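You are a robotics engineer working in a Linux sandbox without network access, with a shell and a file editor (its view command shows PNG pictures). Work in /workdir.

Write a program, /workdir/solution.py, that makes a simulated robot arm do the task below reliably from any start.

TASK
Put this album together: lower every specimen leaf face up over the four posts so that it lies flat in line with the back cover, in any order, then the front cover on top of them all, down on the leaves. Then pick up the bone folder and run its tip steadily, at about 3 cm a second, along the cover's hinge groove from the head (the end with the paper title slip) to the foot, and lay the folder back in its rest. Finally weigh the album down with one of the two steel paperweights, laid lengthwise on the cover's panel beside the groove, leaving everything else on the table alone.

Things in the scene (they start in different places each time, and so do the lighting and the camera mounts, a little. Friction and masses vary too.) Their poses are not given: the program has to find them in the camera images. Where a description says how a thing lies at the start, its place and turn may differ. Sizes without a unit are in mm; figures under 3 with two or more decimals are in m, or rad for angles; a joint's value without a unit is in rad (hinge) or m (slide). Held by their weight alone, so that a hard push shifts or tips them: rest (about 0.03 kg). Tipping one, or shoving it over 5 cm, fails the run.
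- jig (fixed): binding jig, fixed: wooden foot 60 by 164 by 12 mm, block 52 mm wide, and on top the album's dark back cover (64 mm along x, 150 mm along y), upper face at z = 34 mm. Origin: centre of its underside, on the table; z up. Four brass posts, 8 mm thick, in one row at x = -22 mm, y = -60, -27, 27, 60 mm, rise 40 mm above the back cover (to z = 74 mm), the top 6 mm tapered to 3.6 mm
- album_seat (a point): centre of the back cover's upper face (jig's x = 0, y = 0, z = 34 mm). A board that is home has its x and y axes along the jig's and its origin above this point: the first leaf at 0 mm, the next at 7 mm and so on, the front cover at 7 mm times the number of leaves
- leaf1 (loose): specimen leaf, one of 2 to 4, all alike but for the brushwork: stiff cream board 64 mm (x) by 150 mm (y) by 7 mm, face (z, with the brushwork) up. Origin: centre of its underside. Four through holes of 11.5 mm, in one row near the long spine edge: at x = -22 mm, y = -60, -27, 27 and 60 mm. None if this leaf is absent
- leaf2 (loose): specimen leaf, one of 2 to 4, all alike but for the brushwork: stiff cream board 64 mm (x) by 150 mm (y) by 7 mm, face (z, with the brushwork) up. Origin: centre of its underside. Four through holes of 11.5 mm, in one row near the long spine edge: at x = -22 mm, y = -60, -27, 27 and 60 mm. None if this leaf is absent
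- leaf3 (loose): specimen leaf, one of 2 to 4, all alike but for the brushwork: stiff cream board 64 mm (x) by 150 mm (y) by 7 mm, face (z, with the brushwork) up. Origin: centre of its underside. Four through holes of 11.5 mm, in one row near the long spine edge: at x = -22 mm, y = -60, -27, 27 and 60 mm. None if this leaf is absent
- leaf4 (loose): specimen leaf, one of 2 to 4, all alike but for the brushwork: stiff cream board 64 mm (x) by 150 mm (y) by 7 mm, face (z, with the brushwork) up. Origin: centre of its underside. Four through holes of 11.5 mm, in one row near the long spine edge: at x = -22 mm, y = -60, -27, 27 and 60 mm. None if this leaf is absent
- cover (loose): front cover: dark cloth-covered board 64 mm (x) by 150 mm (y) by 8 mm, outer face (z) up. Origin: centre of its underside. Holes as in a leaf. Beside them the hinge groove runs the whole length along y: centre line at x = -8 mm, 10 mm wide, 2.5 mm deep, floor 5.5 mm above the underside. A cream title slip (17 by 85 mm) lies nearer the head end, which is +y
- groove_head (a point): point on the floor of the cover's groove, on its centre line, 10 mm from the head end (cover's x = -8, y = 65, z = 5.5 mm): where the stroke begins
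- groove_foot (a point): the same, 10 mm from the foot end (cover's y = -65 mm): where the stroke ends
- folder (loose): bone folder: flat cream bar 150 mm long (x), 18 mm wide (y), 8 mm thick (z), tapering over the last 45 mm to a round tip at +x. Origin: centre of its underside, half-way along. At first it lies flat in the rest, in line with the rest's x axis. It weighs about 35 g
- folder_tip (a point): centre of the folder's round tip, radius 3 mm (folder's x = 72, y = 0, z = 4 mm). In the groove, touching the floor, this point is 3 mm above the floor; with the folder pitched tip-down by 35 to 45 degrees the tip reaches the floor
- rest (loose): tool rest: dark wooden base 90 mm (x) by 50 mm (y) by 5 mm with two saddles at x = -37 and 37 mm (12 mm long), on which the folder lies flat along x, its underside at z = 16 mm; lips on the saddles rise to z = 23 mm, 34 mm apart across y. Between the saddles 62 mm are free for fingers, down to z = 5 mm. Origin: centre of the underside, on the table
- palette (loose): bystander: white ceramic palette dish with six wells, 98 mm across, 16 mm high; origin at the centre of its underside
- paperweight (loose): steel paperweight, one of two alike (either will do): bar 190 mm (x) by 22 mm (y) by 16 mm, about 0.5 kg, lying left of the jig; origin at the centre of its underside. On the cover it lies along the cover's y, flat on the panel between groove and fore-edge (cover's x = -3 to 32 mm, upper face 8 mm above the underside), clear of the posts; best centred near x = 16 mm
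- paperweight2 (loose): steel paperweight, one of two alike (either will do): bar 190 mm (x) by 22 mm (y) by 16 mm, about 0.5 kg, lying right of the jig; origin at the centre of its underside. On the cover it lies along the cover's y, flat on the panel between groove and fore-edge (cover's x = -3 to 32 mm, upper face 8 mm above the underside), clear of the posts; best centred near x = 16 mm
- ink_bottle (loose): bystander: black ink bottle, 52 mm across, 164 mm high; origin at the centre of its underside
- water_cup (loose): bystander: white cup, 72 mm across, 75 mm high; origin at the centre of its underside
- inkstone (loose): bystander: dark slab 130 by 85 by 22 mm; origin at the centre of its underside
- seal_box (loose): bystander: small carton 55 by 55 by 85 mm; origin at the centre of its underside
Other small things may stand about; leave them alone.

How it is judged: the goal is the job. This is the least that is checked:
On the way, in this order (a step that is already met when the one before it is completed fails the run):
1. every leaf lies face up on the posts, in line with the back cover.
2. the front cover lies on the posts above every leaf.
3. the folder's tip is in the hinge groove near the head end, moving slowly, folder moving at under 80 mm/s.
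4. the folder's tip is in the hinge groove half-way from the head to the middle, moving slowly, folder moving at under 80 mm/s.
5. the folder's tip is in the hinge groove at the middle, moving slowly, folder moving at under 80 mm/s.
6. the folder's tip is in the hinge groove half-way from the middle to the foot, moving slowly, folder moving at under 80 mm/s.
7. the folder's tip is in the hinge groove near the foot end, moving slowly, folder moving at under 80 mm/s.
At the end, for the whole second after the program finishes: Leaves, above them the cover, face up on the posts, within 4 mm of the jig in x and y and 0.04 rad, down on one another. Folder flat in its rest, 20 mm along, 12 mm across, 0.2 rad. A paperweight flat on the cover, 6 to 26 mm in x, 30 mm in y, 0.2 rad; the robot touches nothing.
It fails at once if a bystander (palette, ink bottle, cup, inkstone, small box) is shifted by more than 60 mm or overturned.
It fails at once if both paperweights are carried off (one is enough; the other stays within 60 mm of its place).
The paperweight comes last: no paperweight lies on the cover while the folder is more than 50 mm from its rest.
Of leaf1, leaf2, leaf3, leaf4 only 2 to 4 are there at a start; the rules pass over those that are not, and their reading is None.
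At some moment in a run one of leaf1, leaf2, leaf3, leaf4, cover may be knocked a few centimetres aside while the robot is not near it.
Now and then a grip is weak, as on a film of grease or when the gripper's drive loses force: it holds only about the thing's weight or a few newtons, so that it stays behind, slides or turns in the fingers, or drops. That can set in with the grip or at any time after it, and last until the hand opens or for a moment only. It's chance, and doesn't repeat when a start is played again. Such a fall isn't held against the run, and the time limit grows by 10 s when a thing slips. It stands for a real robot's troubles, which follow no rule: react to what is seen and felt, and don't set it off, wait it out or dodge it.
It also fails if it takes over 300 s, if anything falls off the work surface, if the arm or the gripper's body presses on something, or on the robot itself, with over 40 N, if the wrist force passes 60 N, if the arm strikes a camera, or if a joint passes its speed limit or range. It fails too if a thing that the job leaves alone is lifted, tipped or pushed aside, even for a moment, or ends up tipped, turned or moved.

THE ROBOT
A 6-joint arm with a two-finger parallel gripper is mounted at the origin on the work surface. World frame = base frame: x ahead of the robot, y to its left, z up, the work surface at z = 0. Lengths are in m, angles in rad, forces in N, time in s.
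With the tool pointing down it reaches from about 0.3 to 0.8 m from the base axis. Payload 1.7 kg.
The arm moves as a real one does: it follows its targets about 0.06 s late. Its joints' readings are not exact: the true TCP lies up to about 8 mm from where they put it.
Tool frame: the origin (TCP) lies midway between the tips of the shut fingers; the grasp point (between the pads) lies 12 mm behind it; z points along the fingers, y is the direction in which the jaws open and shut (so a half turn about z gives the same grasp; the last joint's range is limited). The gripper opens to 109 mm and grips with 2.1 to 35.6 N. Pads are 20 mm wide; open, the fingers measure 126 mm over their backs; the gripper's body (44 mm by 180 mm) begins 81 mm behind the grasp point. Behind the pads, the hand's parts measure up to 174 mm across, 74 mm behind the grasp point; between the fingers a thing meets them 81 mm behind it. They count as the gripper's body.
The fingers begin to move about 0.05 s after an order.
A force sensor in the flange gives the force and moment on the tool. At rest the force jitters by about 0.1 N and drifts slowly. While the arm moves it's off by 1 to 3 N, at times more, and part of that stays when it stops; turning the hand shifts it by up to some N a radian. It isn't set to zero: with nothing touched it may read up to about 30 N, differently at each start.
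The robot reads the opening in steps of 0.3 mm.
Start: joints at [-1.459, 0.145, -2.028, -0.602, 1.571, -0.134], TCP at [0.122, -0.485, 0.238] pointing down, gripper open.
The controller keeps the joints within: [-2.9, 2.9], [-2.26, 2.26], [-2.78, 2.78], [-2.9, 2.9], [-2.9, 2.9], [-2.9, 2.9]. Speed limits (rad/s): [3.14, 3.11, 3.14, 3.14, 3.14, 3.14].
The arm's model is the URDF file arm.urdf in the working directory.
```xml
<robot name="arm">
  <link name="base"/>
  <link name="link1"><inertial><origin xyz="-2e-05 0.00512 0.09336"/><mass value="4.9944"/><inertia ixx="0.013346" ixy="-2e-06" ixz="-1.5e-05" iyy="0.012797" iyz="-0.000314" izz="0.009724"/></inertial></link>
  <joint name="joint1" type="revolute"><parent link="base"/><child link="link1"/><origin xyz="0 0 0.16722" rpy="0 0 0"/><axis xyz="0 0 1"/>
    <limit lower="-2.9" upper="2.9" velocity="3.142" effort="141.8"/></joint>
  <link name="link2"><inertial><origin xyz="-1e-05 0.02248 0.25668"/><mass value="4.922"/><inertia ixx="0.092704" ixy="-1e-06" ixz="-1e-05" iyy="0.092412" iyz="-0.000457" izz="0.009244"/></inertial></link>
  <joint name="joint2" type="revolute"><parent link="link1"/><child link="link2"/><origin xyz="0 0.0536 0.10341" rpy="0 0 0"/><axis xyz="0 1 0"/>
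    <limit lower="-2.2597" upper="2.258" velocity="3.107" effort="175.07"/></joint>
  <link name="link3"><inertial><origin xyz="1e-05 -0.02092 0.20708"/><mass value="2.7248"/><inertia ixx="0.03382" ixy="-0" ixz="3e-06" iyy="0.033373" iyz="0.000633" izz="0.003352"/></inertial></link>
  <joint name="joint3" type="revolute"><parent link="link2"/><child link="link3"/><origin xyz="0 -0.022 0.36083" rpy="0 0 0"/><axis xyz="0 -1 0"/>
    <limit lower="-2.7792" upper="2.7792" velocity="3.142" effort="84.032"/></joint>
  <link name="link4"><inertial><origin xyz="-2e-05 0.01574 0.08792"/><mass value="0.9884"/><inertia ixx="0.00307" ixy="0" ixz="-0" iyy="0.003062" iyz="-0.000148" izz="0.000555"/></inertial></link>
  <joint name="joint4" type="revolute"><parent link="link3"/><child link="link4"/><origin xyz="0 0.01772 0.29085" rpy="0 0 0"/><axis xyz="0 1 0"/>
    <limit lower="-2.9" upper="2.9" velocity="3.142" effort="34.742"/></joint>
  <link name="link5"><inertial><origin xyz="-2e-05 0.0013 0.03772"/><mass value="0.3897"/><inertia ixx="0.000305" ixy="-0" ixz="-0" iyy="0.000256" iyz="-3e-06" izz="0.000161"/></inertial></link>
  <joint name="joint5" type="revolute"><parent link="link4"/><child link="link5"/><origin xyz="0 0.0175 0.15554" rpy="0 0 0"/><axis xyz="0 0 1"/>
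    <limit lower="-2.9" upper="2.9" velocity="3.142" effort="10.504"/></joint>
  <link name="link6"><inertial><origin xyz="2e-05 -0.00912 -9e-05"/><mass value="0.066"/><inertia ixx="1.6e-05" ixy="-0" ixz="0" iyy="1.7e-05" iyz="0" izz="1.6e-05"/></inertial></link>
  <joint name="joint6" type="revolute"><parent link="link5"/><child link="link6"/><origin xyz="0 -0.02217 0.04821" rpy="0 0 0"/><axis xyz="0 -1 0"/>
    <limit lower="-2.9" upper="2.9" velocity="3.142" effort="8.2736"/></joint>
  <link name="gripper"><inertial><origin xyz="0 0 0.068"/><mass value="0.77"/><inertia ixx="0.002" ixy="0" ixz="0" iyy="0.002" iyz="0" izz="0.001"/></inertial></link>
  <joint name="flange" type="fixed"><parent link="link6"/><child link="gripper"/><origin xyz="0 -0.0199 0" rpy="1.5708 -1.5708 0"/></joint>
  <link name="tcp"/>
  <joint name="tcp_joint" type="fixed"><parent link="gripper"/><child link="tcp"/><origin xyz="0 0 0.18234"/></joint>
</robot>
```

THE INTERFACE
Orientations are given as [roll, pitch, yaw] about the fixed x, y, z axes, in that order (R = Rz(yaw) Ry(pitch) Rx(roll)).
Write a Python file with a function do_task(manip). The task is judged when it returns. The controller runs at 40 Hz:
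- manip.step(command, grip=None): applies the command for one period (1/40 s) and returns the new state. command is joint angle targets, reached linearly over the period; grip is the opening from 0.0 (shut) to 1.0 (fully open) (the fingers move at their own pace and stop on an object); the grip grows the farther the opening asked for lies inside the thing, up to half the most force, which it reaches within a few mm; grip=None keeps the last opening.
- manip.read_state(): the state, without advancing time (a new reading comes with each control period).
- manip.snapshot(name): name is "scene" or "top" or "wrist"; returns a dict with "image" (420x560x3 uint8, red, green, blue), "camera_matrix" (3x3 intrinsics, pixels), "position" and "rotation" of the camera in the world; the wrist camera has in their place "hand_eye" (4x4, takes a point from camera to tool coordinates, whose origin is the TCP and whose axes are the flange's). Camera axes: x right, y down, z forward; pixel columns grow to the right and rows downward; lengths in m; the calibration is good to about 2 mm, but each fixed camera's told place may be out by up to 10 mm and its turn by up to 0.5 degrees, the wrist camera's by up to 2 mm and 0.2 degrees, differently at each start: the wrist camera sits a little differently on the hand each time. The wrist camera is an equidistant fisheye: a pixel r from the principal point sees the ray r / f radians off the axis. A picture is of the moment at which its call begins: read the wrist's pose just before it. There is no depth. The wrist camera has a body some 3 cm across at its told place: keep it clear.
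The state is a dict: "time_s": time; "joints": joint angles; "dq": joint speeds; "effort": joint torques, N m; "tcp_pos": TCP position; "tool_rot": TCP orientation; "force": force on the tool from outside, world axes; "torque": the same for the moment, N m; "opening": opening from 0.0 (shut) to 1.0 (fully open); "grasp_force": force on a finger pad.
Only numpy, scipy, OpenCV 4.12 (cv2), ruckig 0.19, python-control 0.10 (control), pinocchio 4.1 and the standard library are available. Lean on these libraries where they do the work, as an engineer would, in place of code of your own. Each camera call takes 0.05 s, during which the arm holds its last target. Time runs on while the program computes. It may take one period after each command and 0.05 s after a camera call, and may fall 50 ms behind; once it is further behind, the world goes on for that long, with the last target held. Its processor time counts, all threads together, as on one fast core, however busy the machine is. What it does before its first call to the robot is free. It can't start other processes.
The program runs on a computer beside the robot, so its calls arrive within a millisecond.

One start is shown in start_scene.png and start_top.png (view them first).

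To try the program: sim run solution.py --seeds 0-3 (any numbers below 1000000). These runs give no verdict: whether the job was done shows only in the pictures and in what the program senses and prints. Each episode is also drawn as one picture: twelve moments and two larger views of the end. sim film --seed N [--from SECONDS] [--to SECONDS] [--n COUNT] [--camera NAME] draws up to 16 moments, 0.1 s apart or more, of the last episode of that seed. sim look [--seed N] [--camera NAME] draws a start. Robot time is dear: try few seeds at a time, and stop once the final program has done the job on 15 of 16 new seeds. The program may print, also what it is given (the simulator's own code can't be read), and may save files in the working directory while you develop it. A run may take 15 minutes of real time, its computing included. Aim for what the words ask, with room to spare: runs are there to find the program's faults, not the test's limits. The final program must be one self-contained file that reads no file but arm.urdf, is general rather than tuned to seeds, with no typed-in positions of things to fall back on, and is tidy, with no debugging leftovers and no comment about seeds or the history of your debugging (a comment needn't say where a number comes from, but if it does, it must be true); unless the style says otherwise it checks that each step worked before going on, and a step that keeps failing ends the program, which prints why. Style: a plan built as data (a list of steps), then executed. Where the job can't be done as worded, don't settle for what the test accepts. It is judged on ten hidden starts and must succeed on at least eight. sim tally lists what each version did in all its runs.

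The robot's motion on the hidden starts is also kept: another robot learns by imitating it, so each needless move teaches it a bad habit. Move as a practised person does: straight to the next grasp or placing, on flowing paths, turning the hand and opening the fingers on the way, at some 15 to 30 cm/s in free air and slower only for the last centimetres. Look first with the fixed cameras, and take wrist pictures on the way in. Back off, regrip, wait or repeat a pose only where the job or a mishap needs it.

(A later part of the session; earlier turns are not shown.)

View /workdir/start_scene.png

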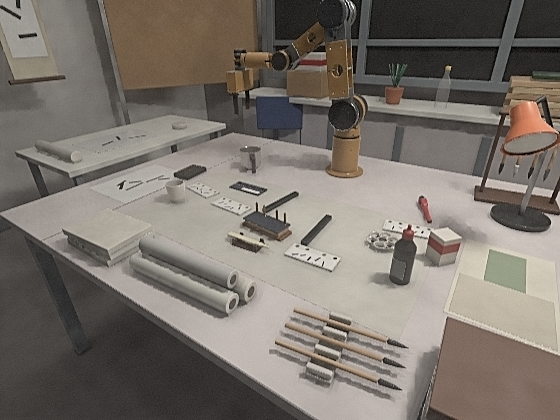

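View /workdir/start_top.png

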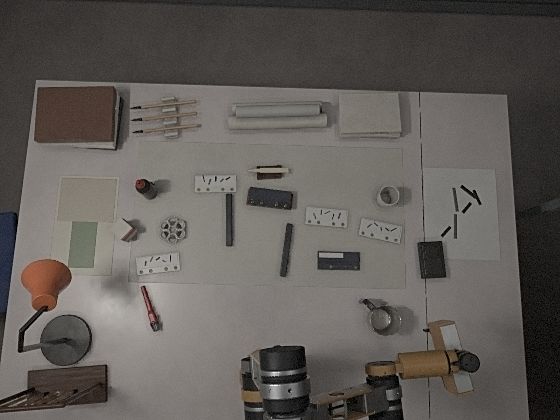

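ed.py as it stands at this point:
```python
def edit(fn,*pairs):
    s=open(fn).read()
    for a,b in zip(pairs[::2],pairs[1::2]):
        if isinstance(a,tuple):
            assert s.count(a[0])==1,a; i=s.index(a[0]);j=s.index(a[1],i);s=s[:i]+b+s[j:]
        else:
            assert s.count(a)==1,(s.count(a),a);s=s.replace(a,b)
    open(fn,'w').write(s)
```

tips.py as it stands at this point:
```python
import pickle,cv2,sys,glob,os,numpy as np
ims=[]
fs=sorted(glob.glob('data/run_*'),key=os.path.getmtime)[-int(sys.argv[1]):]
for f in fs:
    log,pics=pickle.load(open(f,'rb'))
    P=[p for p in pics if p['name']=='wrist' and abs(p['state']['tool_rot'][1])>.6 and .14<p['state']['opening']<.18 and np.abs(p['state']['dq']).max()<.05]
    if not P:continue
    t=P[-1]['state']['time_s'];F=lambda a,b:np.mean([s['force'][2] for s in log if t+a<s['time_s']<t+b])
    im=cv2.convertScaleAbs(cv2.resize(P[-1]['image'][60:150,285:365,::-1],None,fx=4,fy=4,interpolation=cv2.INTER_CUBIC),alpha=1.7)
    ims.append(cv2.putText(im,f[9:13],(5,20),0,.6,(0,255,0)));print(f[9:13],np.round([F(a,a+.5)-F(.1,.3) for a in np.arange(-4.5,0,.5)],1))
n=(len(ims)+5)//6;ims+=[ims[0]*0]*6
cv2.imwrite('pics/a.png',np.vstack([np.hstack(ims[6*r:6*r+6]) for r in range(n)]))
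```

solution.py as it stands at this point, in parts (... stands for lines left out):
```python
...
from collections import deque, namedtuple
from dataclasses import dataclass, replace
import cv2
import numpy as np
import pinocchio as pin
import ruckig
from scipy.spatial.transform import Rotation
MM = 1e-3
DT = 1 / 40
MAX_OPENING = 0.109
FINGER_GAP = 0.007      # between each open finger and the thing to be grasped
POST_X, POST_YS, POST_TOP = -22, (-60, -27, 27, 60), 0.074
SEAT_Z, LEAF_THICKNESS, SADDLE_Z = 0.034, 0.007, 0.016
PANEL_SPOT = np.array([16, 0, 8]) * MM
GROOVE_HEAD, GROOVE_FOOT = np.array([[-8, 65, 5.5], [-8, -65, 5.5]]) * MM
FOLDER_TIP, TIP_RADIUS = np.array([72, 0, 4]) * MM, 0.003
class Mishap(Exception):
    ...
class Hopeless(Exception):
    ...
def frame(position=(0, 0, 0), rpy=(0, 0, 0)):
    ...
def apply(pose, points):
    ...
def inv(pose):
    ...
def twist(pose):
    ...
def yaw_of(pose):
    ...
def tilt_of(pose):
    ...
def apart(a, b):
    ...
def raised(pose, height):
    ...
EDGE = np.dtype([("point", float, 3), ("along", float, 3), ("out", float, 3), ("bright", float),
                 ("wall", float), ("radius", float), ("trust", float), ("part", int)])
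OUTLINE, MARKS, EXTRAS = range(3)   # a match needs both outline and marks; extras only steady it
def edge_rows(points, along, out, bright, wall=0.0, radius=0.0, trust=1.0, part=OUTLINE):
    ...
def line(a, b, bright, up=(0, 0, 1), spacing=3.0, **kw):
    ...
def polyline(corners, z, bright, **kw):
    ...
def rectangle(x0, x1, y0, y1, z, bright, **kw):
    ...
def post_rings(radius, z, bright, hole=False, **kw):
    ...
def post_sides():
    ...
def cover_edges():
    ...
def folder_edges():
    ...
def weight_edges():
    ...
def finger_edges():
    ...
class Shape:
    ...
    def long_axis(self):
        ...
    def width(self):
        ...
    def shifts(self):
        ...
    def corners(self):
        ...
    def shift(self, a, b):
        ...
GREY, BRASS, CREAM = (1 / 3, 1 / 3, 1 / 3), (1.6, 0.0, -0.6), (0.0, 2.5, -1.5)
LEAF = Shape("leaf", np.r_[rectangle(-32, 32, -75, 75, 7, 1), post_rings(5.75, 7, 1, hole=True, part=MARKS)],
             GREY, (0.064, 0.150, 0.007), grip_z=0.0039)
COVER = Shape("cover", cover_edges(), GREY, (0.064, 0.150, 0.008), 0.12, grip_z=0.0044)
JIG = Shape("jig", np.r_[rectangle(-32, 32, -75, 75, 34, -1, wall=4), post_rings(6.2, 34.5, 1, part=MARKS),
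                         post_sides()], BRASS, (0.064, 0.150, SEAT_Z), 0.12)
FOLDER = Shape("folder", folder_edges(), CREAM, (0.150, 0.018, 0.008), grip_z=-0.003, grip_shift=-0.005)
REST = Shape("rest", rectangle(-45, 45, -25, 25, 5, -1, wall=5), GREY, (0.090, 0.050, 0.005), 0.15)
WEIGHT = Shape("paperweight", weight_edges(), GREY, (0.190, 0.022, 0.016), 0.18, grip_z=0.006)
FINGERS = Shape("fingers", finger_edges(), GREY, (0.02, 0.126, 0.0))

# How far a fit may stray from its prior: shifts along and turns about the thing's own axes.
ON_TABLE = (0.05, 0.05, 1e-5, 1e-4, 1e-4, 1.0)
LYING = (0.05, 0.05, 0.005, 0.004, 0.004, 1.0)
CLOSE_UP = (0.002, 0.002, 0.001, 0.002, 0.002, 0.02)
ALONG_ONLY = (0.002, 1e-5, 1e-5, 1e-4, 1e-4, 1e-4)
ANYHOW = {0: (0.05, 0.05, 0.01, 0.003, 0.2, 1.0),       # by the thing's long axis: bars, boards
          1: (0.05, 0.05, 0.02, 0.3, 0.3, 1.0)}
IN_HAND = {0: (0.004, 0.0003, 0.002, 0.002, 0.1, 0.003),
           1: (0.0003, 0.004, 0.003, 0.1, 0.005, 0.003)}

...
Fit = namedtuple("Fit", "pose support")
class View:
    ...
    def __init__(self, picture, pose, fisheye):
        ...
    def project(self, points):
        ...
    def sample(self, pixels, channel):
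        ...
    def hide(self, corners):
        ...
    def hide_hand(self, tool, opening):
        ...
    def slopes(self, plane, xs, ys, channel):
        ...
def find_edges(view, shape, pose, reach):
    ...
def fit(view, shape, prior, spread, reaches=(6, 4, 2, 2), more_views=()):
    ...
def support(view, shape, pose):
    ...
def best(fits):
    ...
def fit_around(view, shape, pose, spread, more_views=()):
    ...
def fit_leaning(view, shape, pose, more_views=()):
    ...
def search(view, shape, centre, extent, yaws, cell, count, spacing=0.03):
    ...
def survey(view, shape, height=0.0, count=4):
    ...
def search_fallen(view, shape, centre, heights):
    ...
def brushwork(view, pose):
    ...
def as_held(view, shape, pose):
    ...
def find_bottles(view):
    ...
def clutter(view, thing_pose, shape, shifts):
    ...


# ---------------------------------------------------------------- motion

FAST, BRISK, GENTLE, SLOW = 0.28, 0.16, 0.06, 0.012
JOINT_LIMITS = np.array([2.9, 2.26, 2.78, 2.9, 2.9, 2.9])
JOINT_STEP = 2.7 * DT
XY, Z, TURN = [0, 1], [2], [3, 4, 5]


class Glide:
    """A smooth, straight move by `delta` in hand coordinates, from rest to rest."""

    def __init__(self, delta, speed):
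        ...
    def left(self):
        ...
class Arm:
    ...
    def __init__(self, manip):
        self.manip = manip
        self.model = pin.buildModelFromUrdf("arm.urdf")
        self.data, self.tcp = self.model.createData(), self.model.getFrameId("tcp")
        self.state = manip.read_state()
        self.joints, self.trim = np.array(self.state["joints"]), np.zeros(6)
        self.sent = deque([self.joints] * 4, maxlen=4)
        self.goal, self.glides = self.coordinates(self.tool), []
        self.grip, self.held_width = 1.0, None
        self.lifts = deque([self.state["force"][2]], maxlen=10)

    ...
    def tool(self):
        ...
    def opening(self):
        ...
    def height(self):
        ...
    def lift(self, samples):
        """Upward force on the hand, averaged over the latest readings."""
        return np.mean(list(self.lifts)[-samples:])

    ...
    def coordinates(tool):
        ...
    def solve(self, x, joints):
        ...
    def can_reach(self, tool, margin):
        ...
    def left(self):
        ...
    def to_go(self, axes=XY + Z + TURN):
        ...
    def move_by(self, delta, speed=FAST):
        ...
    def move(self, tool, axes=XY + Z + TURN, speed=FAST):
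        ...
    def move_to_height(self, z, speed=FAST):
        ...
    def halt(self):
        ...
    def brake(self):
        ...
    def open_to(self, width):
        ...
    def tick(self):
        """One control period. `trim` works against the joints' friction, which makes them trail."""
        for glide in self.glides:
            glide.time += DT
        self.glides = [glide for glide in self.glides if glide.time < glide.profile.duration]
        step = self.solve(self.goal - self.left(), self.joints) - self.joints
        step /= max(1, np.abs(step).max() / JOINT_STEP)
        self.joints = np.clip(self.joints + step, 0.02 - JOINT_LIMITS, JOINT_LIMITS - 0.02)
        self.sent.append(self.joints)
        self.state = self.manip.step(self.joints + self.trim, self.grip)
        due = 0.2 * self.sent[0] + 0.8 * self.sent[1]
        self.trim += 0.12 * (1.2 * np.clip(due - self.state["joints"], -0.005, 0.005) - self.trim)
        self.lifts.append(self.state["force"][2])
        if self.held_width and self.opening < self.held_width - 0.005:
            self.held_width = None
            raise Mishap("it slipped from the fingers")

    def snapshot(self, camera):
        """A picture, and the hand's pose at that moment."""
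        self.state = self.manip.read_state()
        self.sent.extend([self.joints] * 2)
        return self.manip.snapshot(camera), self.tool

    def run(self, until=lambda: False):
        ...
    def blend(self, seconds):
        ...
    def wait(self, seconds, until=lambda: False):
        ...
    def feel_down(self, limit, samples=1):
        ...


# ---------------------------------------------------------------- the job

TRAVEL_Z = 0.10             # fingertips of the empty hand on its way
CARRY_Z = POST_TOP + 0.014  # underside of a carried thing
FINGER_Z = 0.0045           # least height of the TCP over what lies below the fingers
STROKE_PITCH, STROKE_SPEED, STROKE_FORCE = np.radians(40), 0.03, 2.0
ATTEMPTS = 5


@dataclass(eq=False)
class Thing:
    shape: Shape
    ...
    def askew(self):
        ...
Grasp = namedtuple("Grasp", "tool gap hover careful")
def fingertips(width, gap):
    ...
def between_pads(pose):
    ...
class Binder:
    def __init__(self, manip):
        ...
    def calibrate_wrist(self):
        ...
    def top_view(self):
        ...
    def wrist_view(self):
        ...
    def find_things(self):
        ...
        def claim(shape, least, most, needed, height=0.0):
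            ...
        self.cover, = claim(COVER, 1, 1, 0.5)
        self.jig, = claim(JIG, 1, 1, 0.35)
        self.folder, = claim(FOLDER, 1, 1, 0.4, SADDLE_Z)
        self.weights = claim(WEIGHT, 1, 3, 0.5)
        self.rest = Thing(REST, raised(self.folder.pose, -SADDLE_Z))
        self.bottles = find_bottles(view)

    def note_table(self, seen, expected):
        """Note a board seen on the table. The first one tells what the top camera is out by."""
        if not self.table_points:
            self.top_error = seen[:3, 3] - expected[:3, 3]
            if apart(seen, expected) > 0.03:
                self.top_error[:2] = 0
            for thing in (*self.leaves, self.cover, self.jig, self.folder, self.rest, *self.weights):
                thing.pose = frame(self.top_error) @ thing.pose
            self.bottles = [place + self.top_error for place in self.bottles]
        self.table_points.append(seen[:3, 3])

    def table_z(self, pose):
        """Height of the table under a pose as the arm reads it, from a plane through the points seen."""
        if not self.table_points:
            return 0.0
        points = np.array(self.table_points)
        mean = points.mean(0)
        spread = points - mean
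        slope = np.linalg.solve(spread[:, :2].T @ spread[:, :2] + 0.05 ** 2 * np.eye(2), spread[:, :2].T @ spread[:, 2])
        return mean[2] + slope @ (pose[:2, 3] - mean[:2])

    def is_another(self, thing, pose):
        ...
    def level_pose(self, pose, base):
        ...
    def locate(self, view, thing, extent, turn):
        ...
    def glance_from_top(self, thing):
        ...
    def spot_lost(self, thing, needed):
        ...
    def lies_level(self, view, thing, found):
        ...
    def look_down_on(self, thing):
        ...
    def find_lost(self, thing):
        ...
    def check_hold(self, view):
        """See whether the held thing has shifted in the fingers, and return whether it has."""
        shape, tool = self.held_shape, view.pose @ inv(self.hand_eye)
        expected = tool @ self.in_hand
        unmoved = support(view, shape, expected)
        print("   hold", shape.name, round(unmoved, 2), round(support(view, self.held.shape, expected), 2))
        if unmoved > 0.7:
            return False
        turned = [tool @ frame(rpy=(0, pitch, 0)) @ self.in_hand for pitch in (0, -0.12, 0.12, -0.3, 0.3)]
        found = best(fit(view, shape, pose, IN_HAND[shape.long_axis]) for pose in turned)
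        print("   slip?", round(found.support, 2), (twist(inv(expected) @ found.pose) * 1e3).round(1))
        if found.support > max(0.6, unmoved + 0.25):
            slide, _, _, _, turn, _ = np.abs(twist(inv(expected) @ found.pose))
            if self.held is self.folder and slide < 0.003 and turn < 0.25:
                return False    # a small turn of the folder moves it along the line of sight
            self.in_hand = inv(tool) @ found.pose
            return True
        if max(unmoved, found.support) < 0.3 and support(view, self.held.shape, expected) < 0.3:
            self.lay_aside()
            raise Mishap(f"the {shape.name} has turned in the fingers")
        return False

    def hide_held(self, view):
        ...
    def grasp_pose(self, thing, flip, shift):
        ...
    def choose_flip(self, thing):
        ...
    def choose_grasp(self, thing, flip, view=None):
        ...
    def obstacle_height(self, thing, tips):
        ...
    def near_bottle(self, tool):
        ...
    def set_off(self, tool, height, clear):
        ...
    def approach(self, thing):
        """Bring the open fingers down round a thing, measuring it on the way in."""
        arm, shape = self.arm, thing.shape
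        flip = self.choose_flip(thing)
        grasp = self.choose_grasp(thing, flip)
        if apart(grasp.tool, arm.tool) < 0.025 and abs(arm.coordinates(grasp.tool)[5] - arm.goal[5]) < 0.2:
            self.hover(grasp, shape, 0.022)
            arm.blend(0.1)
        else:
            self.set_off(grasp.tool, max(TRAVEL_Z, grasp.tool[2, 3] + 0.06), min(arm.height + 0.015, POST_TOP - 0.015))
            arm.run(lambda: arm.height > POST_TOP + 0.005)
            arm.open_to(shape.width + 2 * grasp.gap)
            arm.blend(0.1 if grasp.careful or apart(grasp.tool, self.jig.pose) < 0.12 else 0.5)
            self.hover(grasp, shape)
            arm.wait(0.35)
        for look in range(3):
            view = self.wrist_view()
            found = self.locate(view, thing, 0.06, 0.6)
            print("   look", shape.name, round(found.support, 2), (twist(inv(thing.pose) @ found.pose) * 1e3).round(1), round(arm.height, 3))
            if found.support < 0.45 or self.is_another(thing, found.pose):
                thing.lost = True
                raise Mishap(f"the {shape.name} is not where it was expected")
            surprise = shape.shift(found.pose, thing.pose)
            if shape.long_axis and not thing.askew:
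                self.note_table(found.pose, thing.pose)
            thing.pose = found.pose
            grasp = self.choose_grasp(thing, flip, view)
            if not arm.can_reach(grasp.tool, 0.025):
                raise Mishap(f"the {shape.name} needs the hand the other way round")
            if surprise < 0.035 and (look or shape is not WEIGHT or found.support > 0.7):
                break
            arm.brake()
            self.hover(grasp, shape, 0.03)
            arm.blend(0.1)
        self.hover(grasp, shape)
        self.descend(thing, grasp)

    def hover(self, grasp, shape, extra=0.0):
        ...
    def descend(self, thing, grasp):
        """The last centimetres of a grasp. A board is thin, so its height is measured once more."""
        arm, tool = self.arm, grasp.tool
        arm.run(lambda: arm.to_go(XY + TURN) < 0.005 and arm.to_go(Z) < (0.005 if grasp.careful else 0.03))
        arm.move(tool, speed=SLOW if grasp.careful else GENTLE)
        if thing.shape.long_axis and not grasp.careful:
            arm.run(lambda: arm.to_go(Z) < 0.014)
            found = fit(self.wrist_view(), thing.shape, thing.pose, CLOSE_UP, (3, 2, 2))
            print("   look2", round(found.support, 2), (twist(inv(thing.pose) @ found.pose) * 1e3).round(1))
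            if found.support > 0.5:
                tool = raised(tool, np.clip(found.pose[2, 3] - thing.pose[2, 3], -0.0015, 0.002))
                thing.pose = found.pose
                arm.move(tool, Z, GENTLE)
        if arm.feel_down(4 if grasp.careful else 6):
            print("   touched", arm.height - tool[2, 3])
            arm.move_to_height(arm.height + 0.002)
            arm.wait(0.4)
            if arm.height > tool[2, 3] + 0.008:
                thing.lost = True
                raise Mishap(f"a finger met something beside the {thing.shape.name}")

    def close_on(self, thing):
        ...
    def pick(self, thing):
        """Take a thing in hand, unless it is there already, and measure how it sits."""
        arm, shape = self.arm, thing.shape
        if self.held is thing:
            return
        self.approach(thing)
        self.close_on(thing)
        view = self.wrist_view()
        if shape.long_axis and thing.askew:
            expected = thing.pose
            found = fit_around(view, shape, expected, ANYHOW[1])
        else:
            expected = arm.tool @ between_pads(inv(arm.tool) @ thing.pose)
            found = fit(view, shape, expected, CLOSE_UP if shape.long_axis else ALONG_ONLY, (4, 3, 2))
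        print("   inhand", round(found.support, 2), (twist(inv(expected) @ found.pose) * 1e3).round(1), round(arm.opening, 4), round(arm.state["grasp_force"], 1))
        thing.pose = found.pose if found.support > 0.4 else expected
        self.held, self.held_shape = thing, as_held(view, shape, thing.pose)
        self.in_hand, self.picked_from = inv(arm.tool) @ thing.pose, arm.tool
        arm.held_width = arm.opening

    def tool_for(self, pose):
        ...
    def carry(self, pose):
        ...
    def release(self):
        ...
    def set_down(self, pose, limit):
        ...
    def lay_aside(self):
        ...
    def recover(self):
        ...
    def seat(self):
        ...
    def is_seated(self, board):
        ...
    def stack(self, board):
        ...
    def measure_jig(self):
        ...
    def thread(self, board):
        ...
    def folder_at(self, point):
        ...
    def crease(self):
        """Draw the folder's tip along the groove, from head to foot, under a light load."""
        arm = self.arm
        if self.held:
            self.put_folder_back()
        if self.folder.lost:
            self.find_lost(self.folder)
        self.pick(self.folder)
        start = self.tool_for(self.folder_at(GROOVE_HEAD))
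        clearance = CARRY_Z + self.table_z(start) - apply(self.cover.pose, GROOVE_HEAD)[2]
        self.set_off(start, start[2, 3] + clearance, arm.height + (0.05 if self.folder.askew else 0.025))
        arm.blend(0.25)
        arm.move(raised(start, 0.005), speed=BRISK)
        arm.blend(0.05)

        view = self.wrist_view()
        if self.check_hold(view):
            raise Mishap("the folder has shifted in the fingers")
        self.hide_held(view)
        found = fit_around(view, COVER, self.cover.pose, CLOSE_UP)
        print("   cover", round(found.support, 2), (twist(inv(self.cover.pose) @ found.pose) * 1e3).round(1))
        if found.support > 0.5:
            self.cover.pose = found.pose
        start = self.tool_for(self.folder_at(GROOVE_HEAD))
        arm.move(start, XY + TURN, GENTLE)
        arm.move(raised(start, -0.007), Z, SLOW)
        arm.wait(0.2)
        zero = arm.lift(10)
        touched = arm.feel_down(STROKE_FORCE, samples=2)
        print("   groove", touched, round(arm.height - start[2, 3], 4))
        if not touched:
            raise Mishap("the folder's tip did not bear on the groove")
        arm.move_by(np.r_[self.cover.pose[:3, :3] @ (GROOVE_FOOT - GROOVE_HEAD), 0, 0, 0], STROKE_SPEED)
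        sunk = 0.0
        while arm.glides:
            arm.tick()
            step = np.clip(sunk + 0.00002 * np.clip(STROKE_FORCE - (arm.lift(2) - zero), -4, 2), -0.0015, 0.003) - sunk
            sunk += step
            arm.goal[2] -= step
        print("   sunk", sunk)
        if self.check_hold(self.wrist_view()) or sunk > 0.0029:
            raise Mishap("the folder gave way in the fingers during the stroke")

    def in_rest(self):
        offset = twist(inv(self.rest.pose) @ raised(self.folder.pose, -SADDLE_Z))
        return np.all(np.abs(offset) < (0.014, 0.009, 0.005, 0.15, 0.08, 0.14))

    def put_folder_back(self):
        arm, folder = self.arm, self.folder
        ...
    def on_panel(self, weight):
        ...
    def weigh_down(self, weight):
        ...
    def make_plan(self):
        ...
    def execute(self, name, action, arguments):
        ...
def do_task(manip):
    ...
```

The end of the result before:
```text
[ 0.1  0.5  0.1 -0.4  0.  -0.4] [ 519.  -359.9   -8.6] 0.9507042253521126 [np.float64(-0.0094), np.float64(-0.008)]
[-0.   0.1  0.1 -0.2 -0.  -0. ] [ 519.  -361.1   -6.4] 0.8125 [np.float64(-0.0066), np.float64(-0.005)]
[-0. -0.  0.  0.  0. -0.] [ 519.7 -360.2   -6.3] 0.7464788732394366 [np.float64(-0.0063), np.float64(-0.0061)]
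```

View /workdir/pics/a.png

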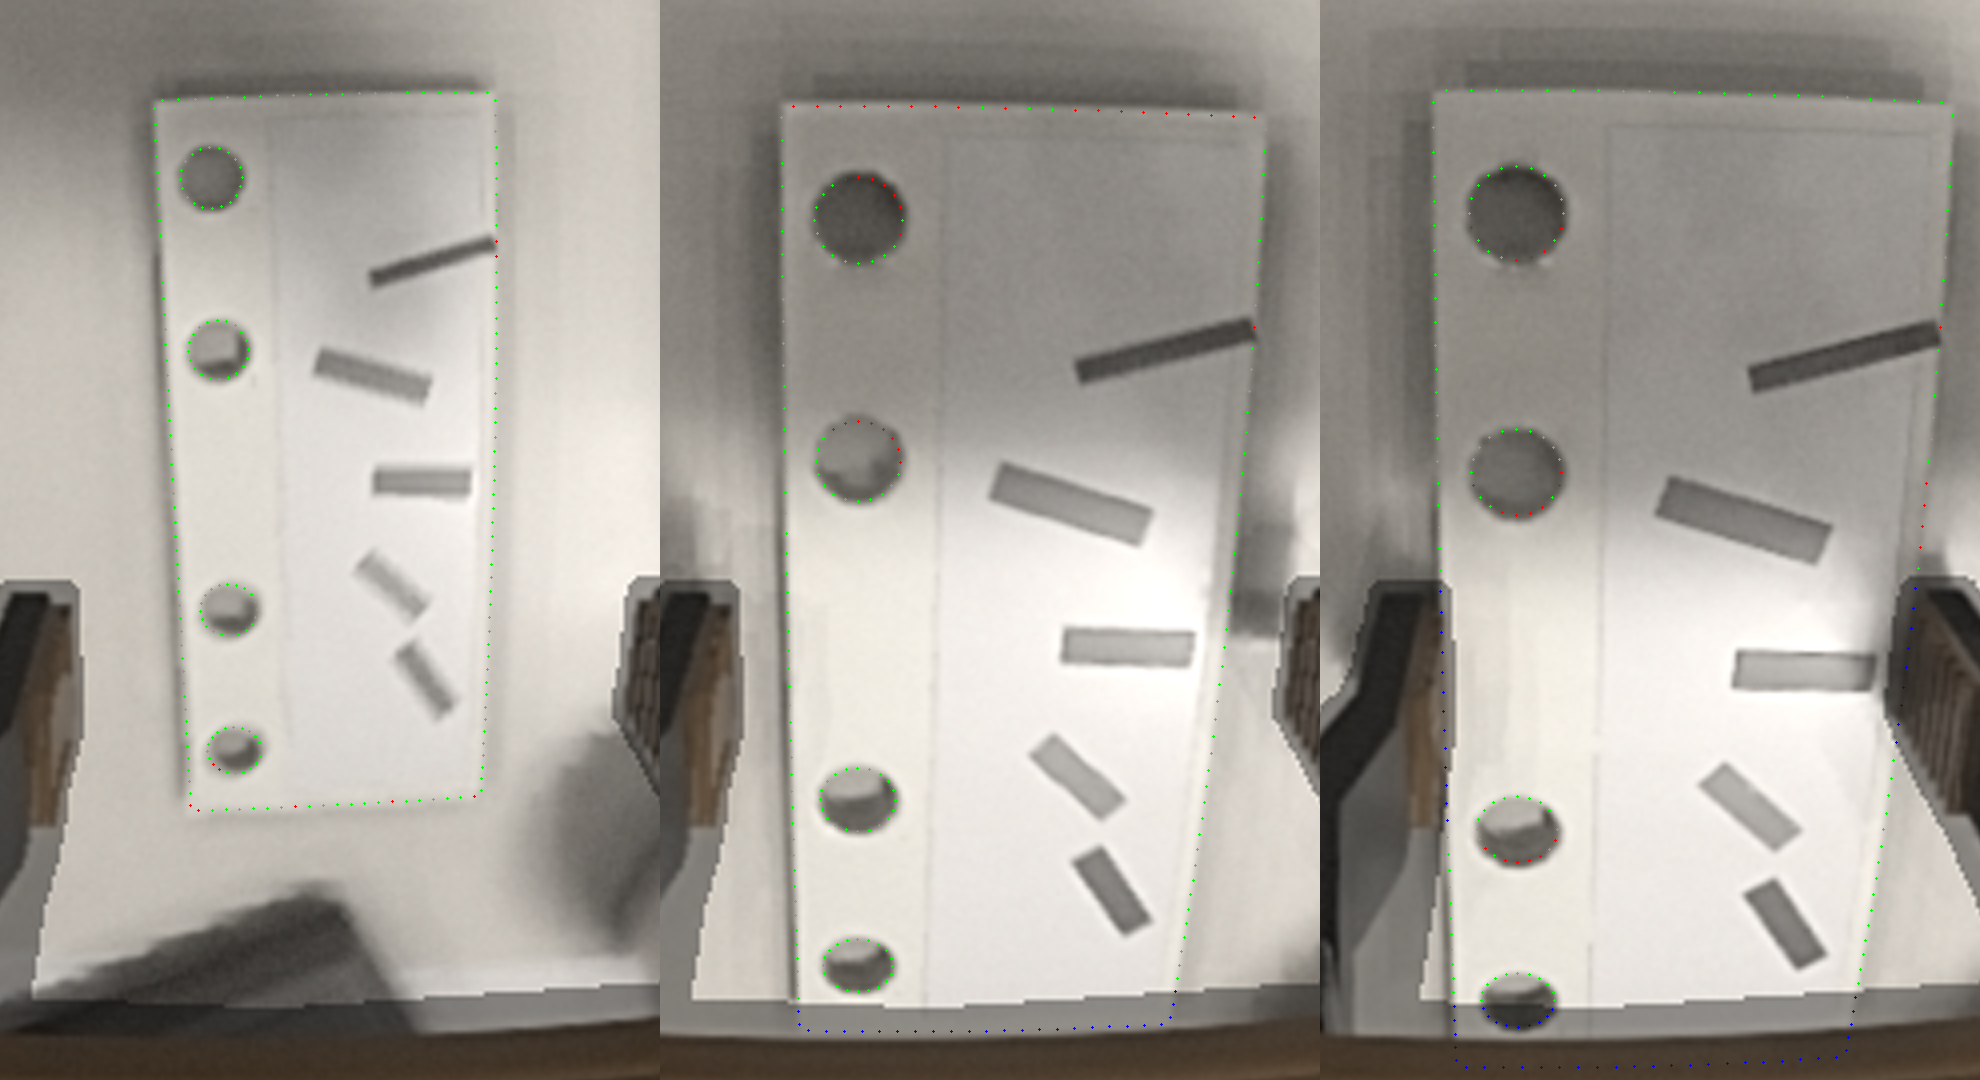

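```bash
cd /workdir; python3 - <<'E'
from ed import edit
edit('solution.py',
'''        """A picture, and the hand's pose at that moment."""
        self.state = self.manip.read_state()
        self.sent.extend([self.joints] * 2)
        return self.manip.snapshot(camera), self.tool
''','''        """A picture, and the hand's pose in the middle of its exposure."""
        self.state = self.manip.read_state()
        picture = self.manip.snapshot(camera)
        self.sent.extend([self.joints] * 2)
        pin.framesForwardKinematics(self.model, self.data, self.state["joints"] - EXPOSURE_LAG * self.state["dq"])
        return picture, self.data.oMf[self.tcp].homogeneous
''',
'XY, Z, TURN =','EXPOSURE_LAG = 0.005\nXY, Z, TURN =',
'''        self.lifts = deque([self.state["force"][2]], maxlen=10)
''','''        self.recent = deque([self.state], maxlen=10)
''',
'''        return np.mean(list(self.lifts)[-samples:])
''','''        return np.mean([state["force"][2] for state in self.recent][-samples:])

    def pitch_moment(self, samples):
        """Moment about the jaws' axis, averaged over the latest readings."""
        return np.mean([state["torque"] for state in self.recent][-samples:], axis=0) @ self.tool[:3, 1]
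''',
'self.lifts.append(self.state["force"][2])','self.recent.append(self.state)',
('    def note_table','    def table_z'),'''    def correct_top(self, seen, expected):
        """Shift the top camera's findings by its error, as the first board seen up close tells it."""
        error = seen[:3, 3] - expected[:3, 3]
        if apart(seen, expected) > 0.03:    # too much for the camera: the board has been knocked
            error[:2] = 0
        self.top_error = self.top_error + error
        for thing in (*self.leaves, self.cover, self.jig, self.folder, self.rest, *self.weights):
            thing.pose = frame(error) @ thing.pose
        self.bottles = [place + error for place in self.bottles]

''',
'''        if not self.table_points:
            return 0.0''','''        if not self.table_points:
            return self.top_error[2]''',
'''            if shape.long_axis and not thing.askew:
                self.note_table(found.pose, thing.pose)
''','''            if not self.top_error.any():
                self.correct_top(found.pose, thing.pose)
''',
('        arm.move(tool, speed=SLOW if grasp.careful','        if arm.feel_down(4 if'),'''        if grasp.careful or not thing.shape.long_axis:
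            arm.move(tool, speed=SLOW if grasp.careful else GENTLE)
        else:
            arm.move(raised(tool, 0.003), speed=GENTLE)
            arm.blend(0.1)
            found = fit(self.wrist_view(), thing.shape, thing.pose, CLOSE_UP, (4, 3, 2))
            print("   look2", round(found.support, 2), (twist(inv(thing.pose) @ found.pose) * 1e3).round(1))
            if found.support > 0.45:
                tool = raised(tool, np.clip(found.pose[2, 3] - thing.pose[2, 3], -0.002, 0.003))
                thing.pose = found.pose
            arm.move(tool, Z, GENTLE / 2)
''',
'''        self.held, self.held_shape = thing''','''        if shape.long_axis and not thing.askew:
            self.table_points.append(thing.pose[:3, 3])
        self.held, self.held_shape = thing''',
'CLOSE_UP = (0.002, 0.002, 0.001,','CLOSE_UP = (0.002, 0.002, 0.0015,',
''' < 0.3 and support(view, self.held.shape, expected) < 0.3:''',''' < 0.25:''',
', round(support(view, self.held.shape, expected), 2))',')',
'np.radians(40)','np.radians(42)',
('        zero = arm.lift(10)\n','    def in_rest'),'''        self.stroke()

    def stroke(self):
        """Come down on the groove's floor and follow it, sinking or rising to keep the load."""
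        arm = self.arm
        free_lift, free_moment = arm.lift(10), arm.pitch_moment(10)
        h = arm.goal[2]
        if not arm.feel_down(STROKE_FORCE, samples=2):
            raise Mishap("the folder's tip did not bear on the groove")
        print("   groove", round(arm.height - h - 0.007, 4))
        arm.move_by(np.r_[self.cover.pose[:3, :3] @ (GROOVE_FOOT - GROOVE_HEAD), 0, 0, 0], STROKE_SPEED)
        sunk = 0.0
        while arm.glides:
            arm.tick()
            lacking = np.clip(STROKE_FORCE - (arm.lift(2) - free_lift), -4, 2)
            step = np.clip(sunk + 0.00002 * lacking, -0.001, 0.003) - sunk
            sunk += step
            arm.goal[2] -= step
        bears = abs(arm.pitch_moment(3) - free_moment) > 0.08 or arm.lift(6) - free_lift > 0.6 * STROKE_FORCE
        print("   sunk", round(sunk, 4), arm.pitch_moment(3) - free_moment, arm.lift(6) - free_lift)
        if self.check_hold(self.wrist_view()) or not bears:
            raise Mishap("the folder gave way in the fingers during the stroke")

''',
)
E
sim run dev.py --seeds 15,18-22 > out.txt || sim run dev.py --seeds 18-22 > out.txt;  grep -vE "hold (leaf|cover)|inhand|seat F|look leaf (1.0|0.9)|placed (1|0.9)|s  stack" out.txt| cut -c1-220; python3 tips.py 6
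```

```text
seed 15: ran (51.7 s, 1.18 s of it while the program computed)
  peaks (forces smoothed over 0.04 s; joint_speed as a share of its limit): {'wrist_N': 6.24, 'joint_speed': 0.41}
  printed:
       look2 0.69 [-0.2 -0.2  1.   0.2  0.  -3.8]
       jig 0.76 [-0.9 -0.7  2.9 -0.8 -0.1  1.8]
       look leaf 0.86 [-3.6 -4.  -0.4 -0.   0.4  2.5] 0.081
       look2 0.61 [ 0.4 -0.9  1.7  0.   0.1 -0.9]
       look leaf 0.87 [-2.5 -3.3 -1.3 -0.1  0.6  5.5] 0.082
       look2 0.56 [ 0.3 -0.5  1.3  0.1  0.1  0.1]
       look cover 0.7 [ 0.2 -2.1 -0.8 -0.3  0.3  4.6] 0.082
       look2 0.77 [ 0.1  0.4  1.3 -0.   0.  -1.9]
     27.4 s  crease the hinge
       look folder 0.81 [-1.   1.9  0.9 -0.  -0.  -1.7] 0.081
             it slipped from the fingers
     30.3 s  crease the hinge
       spot [(0.92, array([ 0.639, -0.038,  0.012,  0.006, -0.222,  1.556]))]
       level 0.016 0.7745098039215687
       level 0.0 0.5277777777777778
       askew 0.74 [ 0.639 -0.041  0.009 -0.003 -0.     1.537]
       level 0.016 0.7948717948717948
       look folder 0.78 [  0.    0.5  -0.   -0.   -0.  -21.6] 0.081
       hold folder 0.68
       slip? 0.64 [ -1.7   0.1   0.2  -0.1 -30.2   0.5]
       cover 0.83 [-0.9 -4.5  0.3  0.2  0.1 -2.7]
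       groove -0.0009
       sunk 0.0005 -0.20529019948903066 1.5161952974931299
       hold folder 0.41
       slip? 0.68 [ -1.5   0.1   1.1  -0.1 -51.4   0.6]
     41.1 s  put the folder back
       hold folder 0.77
       rest 0.93 [ -2.4  -1.3   0.9   0.    0.  -38.9]
       set down False -0.0
       folder 0.86 [ 0.1 -0.2  0.  -0.  -1.7  5.3]
     44.1 s  weigh the album down
       look paperweight 0.9 [  0.5   1.6   2.3   0.    0.  -11.3] 0.085
       set down False -0.0002
       weight 0.5 [-0.1 -0.2 -0.   0.   0.   1.7]
    The album is bound.
    tag 4320 end 50.35
seed 18: ran (56.64 s, 0.92 s of it while the program computed)
  peaks (forces smoothed over 0.04 s; joint_speed as a share of its limit): {'wrist_N': 12.86, 'joint_speed': 0.62}
  printed:
       grasp 0.06 [0.    0.    0.004] (0.007, 0.022, False)
       look2 0.83 [ 0.4 -0.3 -0.   0.  -0.  -0.1]
       jig 0.75 [-3.3 -1.6  0.3 -0.3 -0.3  3.8]
       seat True [-0.7 -0.   1.5 -0.   1.6 -0.1]
       grasp 0.1 [0.    0.    0.004] (0.007, 0.022, False)
       grasp 0.05 [-0.     0.     0.004] (0.007, 0.022, False)
       look2 0.85 [ 0.3 -0.2  0.1  0.5 -0.1  0.4]
       seat True [-0.6  0.   0.4 -0.   2.2  0. ]
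       look2 0.88 [ 0.5 -0.2 -0.3  0.1  0.   0.5]
       look2 0.81 [ 0.5  0.  -0.2 -0.3  0.   0.7]
       look cover 0.96 [-4.1 -1.4  2.1  0.  -0.2 -2.6] 0.081
       grasp 0.03 [0.    0.    0.004] (0.007, 0.022, False)
       look2 0.91 [ 0.8 -0.3 -1.1  0.1  0.1 -0.2]
             it slipped from the fingers
       spot [(0.94, array([ 0.511,  0.259, -0.006, -0.   ,  0.003, -0.043]))]
       level 0.0 0.9436619718309859
       look cover 0.92 [-0.1 -0.1 -0.1  0.2 -0.1 -0.1] 0.043
       grasp 0.05 [ 0.    -0.     0.004] (0.007, 0.022, False)
       look2 0.91 [ 0.4 -0.  -0.4  0.1 -0.  -0.4]
     37.2 s  crease the hinge
       look folder 0.95 [-1.   2.1  0.3  0.  -0.   6.4] 0.081
       hold folder 0.85
       cover 0.89 [-0.2  0.4  1.4 -0.6  0.   3.8]
       groove -0.0026
       sunk 0.0002 -0.15682867308605591 2.175712192035743
       hold folder 0.45
       slip? 0.5 [  0.4   0.1  -0.4  -0.  -46.   -0. ]
     46.5 s  put the folder back
       hold folder 0.5
       slip? 0.9 [ -0.4   0.1  -1.4  -0.  -18.3  -0.3]
       rest 0.93 [ -1.1   5.    0.3   0.    0.  -27.1]
       set down False 0.0
       folder 0.72 [ 0.1 -0.2  0.1  0.  -2.   2.6]
     49.4 s  weigh the album down
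       look paperweight 0.98 [-3.8 -0.4  0.6 -0.   0.   3. ] 0.085
       set down False 0.0001
       weight 0.5 [-0.1  0.5 -0.  -0.  -0.  -4.1]
    The album is bound.
    tag 5803 end 55.2917
seed 19: ran (48.36 s, 0.78 s of it while the program computed)
  peaks (forces smoothed over 0.04 s; joint_speed as a share of its limit): {'wrist_N': 5.71, 'joint_speed': 0.65}
  printed:
       look2 0.63 [ 0.2 -0.9  1.1 -0.   0.1 -5.6]
       jig 0.75 [ 0.2 -0.7  4.5 -0.1  0.  -6.2]
       look2 0.68 [ 0.3 -0.2  0.4  0.1  0.1 -0.6]
       look2 0.7 [-0.  -0.8  0.8 -0.2  0.2 -0.7]
       KNOCK [-0.034 -0.011 -0.    -0.    -0.     0.002]
       look cover 0.87 [ 1.  -2.7  4.4 -0.  -0.1 -8.1] 0.081
       look2 0.96 [ 1.1 -1.2 -2.1  0.2  0.1 -1. ]
     28.7 s  crease the hinge
       look folder 0.79 [-4.1  0.1  2.  -0.  -0.  -4. ] 0.081
       hold folder 0.58
       slip? 0.63 [ -0.4   0.1  -0.7  -0.  -20.7   0.1]
       cover 0.79 [ 0.1 -1.5  1.1  0.2  0.1  1.7]
       groove -0.002
       sunk 0.0011 -0.27364056990133445 2.4897075499578767
       hold folder 0.21
       slip? 0.47 [ -0.5  -0.    0.2   0.  -28.9  -0.1]
     38.4 s  put the folder back
       hold folder 0.68
       slip? 0.79 [ -0.3  -0.1  -0.6  -0.  -10.9  -0.7]
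       rest 1.0 [-0.5 -3.3  2.   0.  -0.   8.7]
       set down False -0.0
       folder 0.85 [ 0.2 -0.5  0.  -0.  -3.4  1.9]
     41.0 s  weigh the album down
       look paperweight 0.81 [  0.1  -2.1   2.7  -0.   -0.  -15.6] 0.081
       set down False -0.0003
       weight 0.77 [-0.   0.2 -0.  -0.   0.  12.9]
    The album is bound.
    tag 3821 end 47.0083
seed 20: ran (48.53 s, 0.76 s of it while the program computed)
  peaks (forces smoothed over 0.04 s; joint_speed as a share of its limit): {'wrist_N': 7.08, 'joint_speed': 0.62}
  printed:
       look2 0.77 [ 0.3 -0.1 -0.6  0.4 -0.   2.5]
       jig 0.72 [-3.5 -5.5 -1.  -0.6 -0.4  5.4]
       seat True [-0.8 -0.   0.5  0.2  1.9 -0.3]
       look2 0.76 [ 0.6 -0.5 -1.  -0.  -0.  -0.5]
       look2 0.75 [ 0.6  0.9 -0.9 -0.4  0.2  0.4]
       look cover 0.83 [-2.1 -1.7 -1.   0.4 -0.3 -2.8] 0.081
       look2 0.93 [ 0.5 -0.6 -0.   0.2 -0.  -0.9]
     27.7 s  crease the hinge
       look folder 0.92 [-4.5  5.4 -2.2  0.  -0.   1.9] 0.082
       hold folder 0.52
       slip? 0.7 [  0.5   0.1   0.6  -0.  -18.3   0.4]
       cover 0.9 [ 1.8 -1.9  0.7  0.4  0.  -1.9]
       groove -0.0016
       sunk 0.0007 -0.142859447938609 2.1253073209464497
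       hold folder 0.09
       slip? 0.61 [-1.1  0.1 -0.9 -0.  56.7 -0.3]
     38.0 s  put the folder back
       hold folder 0.78
       rest 1.0 [-7.7  5.8 -2.2 -0.   0.  29.8]
       set down False -0.0002
       folder 0.86 [ 0.1  0.1  0.1  0.  -5.1  1.8]
     40.8 s  weigh the album down
       look paperweight 1.0 [ 2.6  3.5 -1.2  0.  -0.  13.3] 0.085
       set down False -0.0005
       weight 0.72 [ 0.5  0.9 -0.   0.   0.  -6.2]
    The album is bound.
    tag 2959 end 47.1833
seed 21: ran (42.16 s, 0.76 s of it while the program computed)
  peaks (forces smoothed over 0.04 s; joint_speed as a share of its limit): {'wrist_N': 5.51, 'joint_speed': 0.66}
  printed:
       look2 0.93 [ 0.3 -0.1 -0.9  0.3 -0.   2.2]
       jig 0.76 [ 0.6 -6.1 -1.2 -0.7 -0.3  6.8]
       look2 0.85 [ 0.3  0.5 -0.9 -0.3  0.1  1.7]
       look cover 0.73 [ 4.3  2.6  0.2  0.4 -0.2  5.1] 0.081
       grasp 0.04 [ 0.    -0.     0.004] (0.007, 0.022, False)
       look2 0.68 [ 0.2 -1.1 -0.   0.1  0.  -0.8]
     22.6 s  crease the hinge
       look folder 0.89 [-3.4  1.6 -1.3 -0.  -0.   9.8] 0.082
       hold folder 0.54
       slip? 0.79 [  0.4   0.    0.4   0.  -15.    0.1]
       cover 1.0 [ 0.8 -1.7  0.9  0.4  0.1  1.2]
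       groove -0.0018
       sunk 0.0018 -0.24599499390699736 2.1607830387212053
       hold folder 0.33
       slip? 0.46 [  0.4   0.1   0.6  -0.  -65.    0.4]
     32.1 s  put the folder back
       hold folder 0.79
       rest 0.93 [-11.6   1.9  -1.3   0.    0.  -26.4]
       set down False -0.0
       folder 0.72 [ 0.1 -0.2  0.1  0.  -3.5  0.2]
     34.7 s  weigh the album down
       look paperweight 0.98 [-2.3 -6.7 -0.8 -0.   0.  13.2] 0.085
       set down False -0.0005
       weight 0.62 [-0.3  0.1 -0.  -0.  -0.  -0.9]
    The album is bound.
    tag 5361 end 40.8083
seed 22: ran (59.36 s, 0.91 s of it while the program computed)
  peaks (forces smoothed over 0.04 s; joint_speed as a share of its limit): {'wrist_N': 9.48, 'joint_speed': 0.44}
  printed:
       grasp 0.07 [0.    0.    0.004] (0.007, 0.022, False)
       look2 0.92 [ 0.3 -0.5 -0.3  0.4 -0.   2.3]
       jig 0.72 [-2.  -3.3 -1.1 -0.2 -0.1 15.5]
       seat True [-0.4  0.2  1.3 -0.   0.7  0.1]
       grasp 0.07 [0.    0.    0.004] (0.007, 0.022, False)
       look2 0.82 [ 0.2  0.5 -0.8 -0.1  0.   0.2]
       grasp 0.04 [0.    0.    0.004] (0.007, 0.022, False)
       look2 0.84 [ 0.5  0.4 -0.7  0.  -0.1  0.1]
             it slipped from the fingers
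       spot [(0.94, array([ 0.446,  0.315, -0.005,  0.002,  0.012,  0.365]))]
       level 0.0 0.948905109489051
       grasp 0.04 [ 0.    -0.     0.004] (0.007, 0.022, False)
       look2 0.85 [ 0.3 -0.1  0.3  0.1 -0.1 -0.3]
       grasp 0.03 [-0.    -0.     0.004] (0.007, 0.022, False)
       look2 0.95 [ 0.5  0.1 -0.7  0.1 -0.   0.5]
       look cover 0.86 [ 1.  -0.4  0.9  0.4 -0.1  7.7] 0.085
       grasp 0.07 [-0.     0.     0.004] (0.007, 0.022, False)
       look2 0.67 [-0.1 -0.9  0.2  0.2 -0.  -0.5]
     39.4 s  crease the hinge
       look folder 0.92 [-5.3  5.5 -0.7  0.   0.   6.8] 0.081
       hold folder 0.7
       slip? 0.96 [ 0.2  0.   0.4  0.  13.2 -0.1]
       cover 0.92 [ 0.3 -4.   0.2  0.5 -0.   0.5]
       groove -0.0003
       sunk 0.0017 -0.2000750292054498 2.342249829611405
       hold folder 0.39
       slip? 0.43 [  0.5   0.    0.5  -0.  -71.6   0.2]
     48.9 s  put the folder back
       hold folder 0.78
       rest 0.78 [ 1.5  7.6 -0.7  0.  -0.  54.3]
       set down True -0.0001
       folder 0.64 [-0.2 -0.7  0.1  0.  -2.2 -1.5]
     51.9 s  weigh the album down
       look paperweight 1.0 [-1.4 -1.6  0.7 -0.   0.  15.6] 0.085
       set down False 0.0003
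       weight 0.41 [-0.6 -2.2 -0.  -0.  -0.  -4.1]
    The album is bound.
    tag 6427 end 58.0083
seed 15 drawn, picture: /workdir/pics/film_40_15.png
seed 18 drawn, picture: /workdir/pics/film_40_18.png
seed 19 drawn, picture: /workdir/pics/film_40_19.png
seed 20 drawn, picture: /workdir/pics/film_40_20.png
seed 21 drawn, picture: /workdir/pics/film_40_21.png
seed 22 drawn, picture: /workdir/pics/film_40_22.png
6 run
2959 [-0.2  0.2  0.6  0.6  0.6  0.4  0.7  0.6  0.6]
3821 [-0.4 -0.8 -0.4 -0.2 -0.1 -0.2  0.2 -0.5  0.3]
4320 [1.  0.8 1.2 1.2 1.  0.9 1.1 0.9 0.9]
5803 [-0.1  0.3  0.7  0.4  0.9  0.7  0.9  0.6  0.9]
5361 [-0.  -0.7 -0.4  0.1  0.1  0.2 -0.2  0.2  0.8]
6427 [0.2 0.5 0.2 0.4 0.5 0.5 0.3 0.4 0.9]
```

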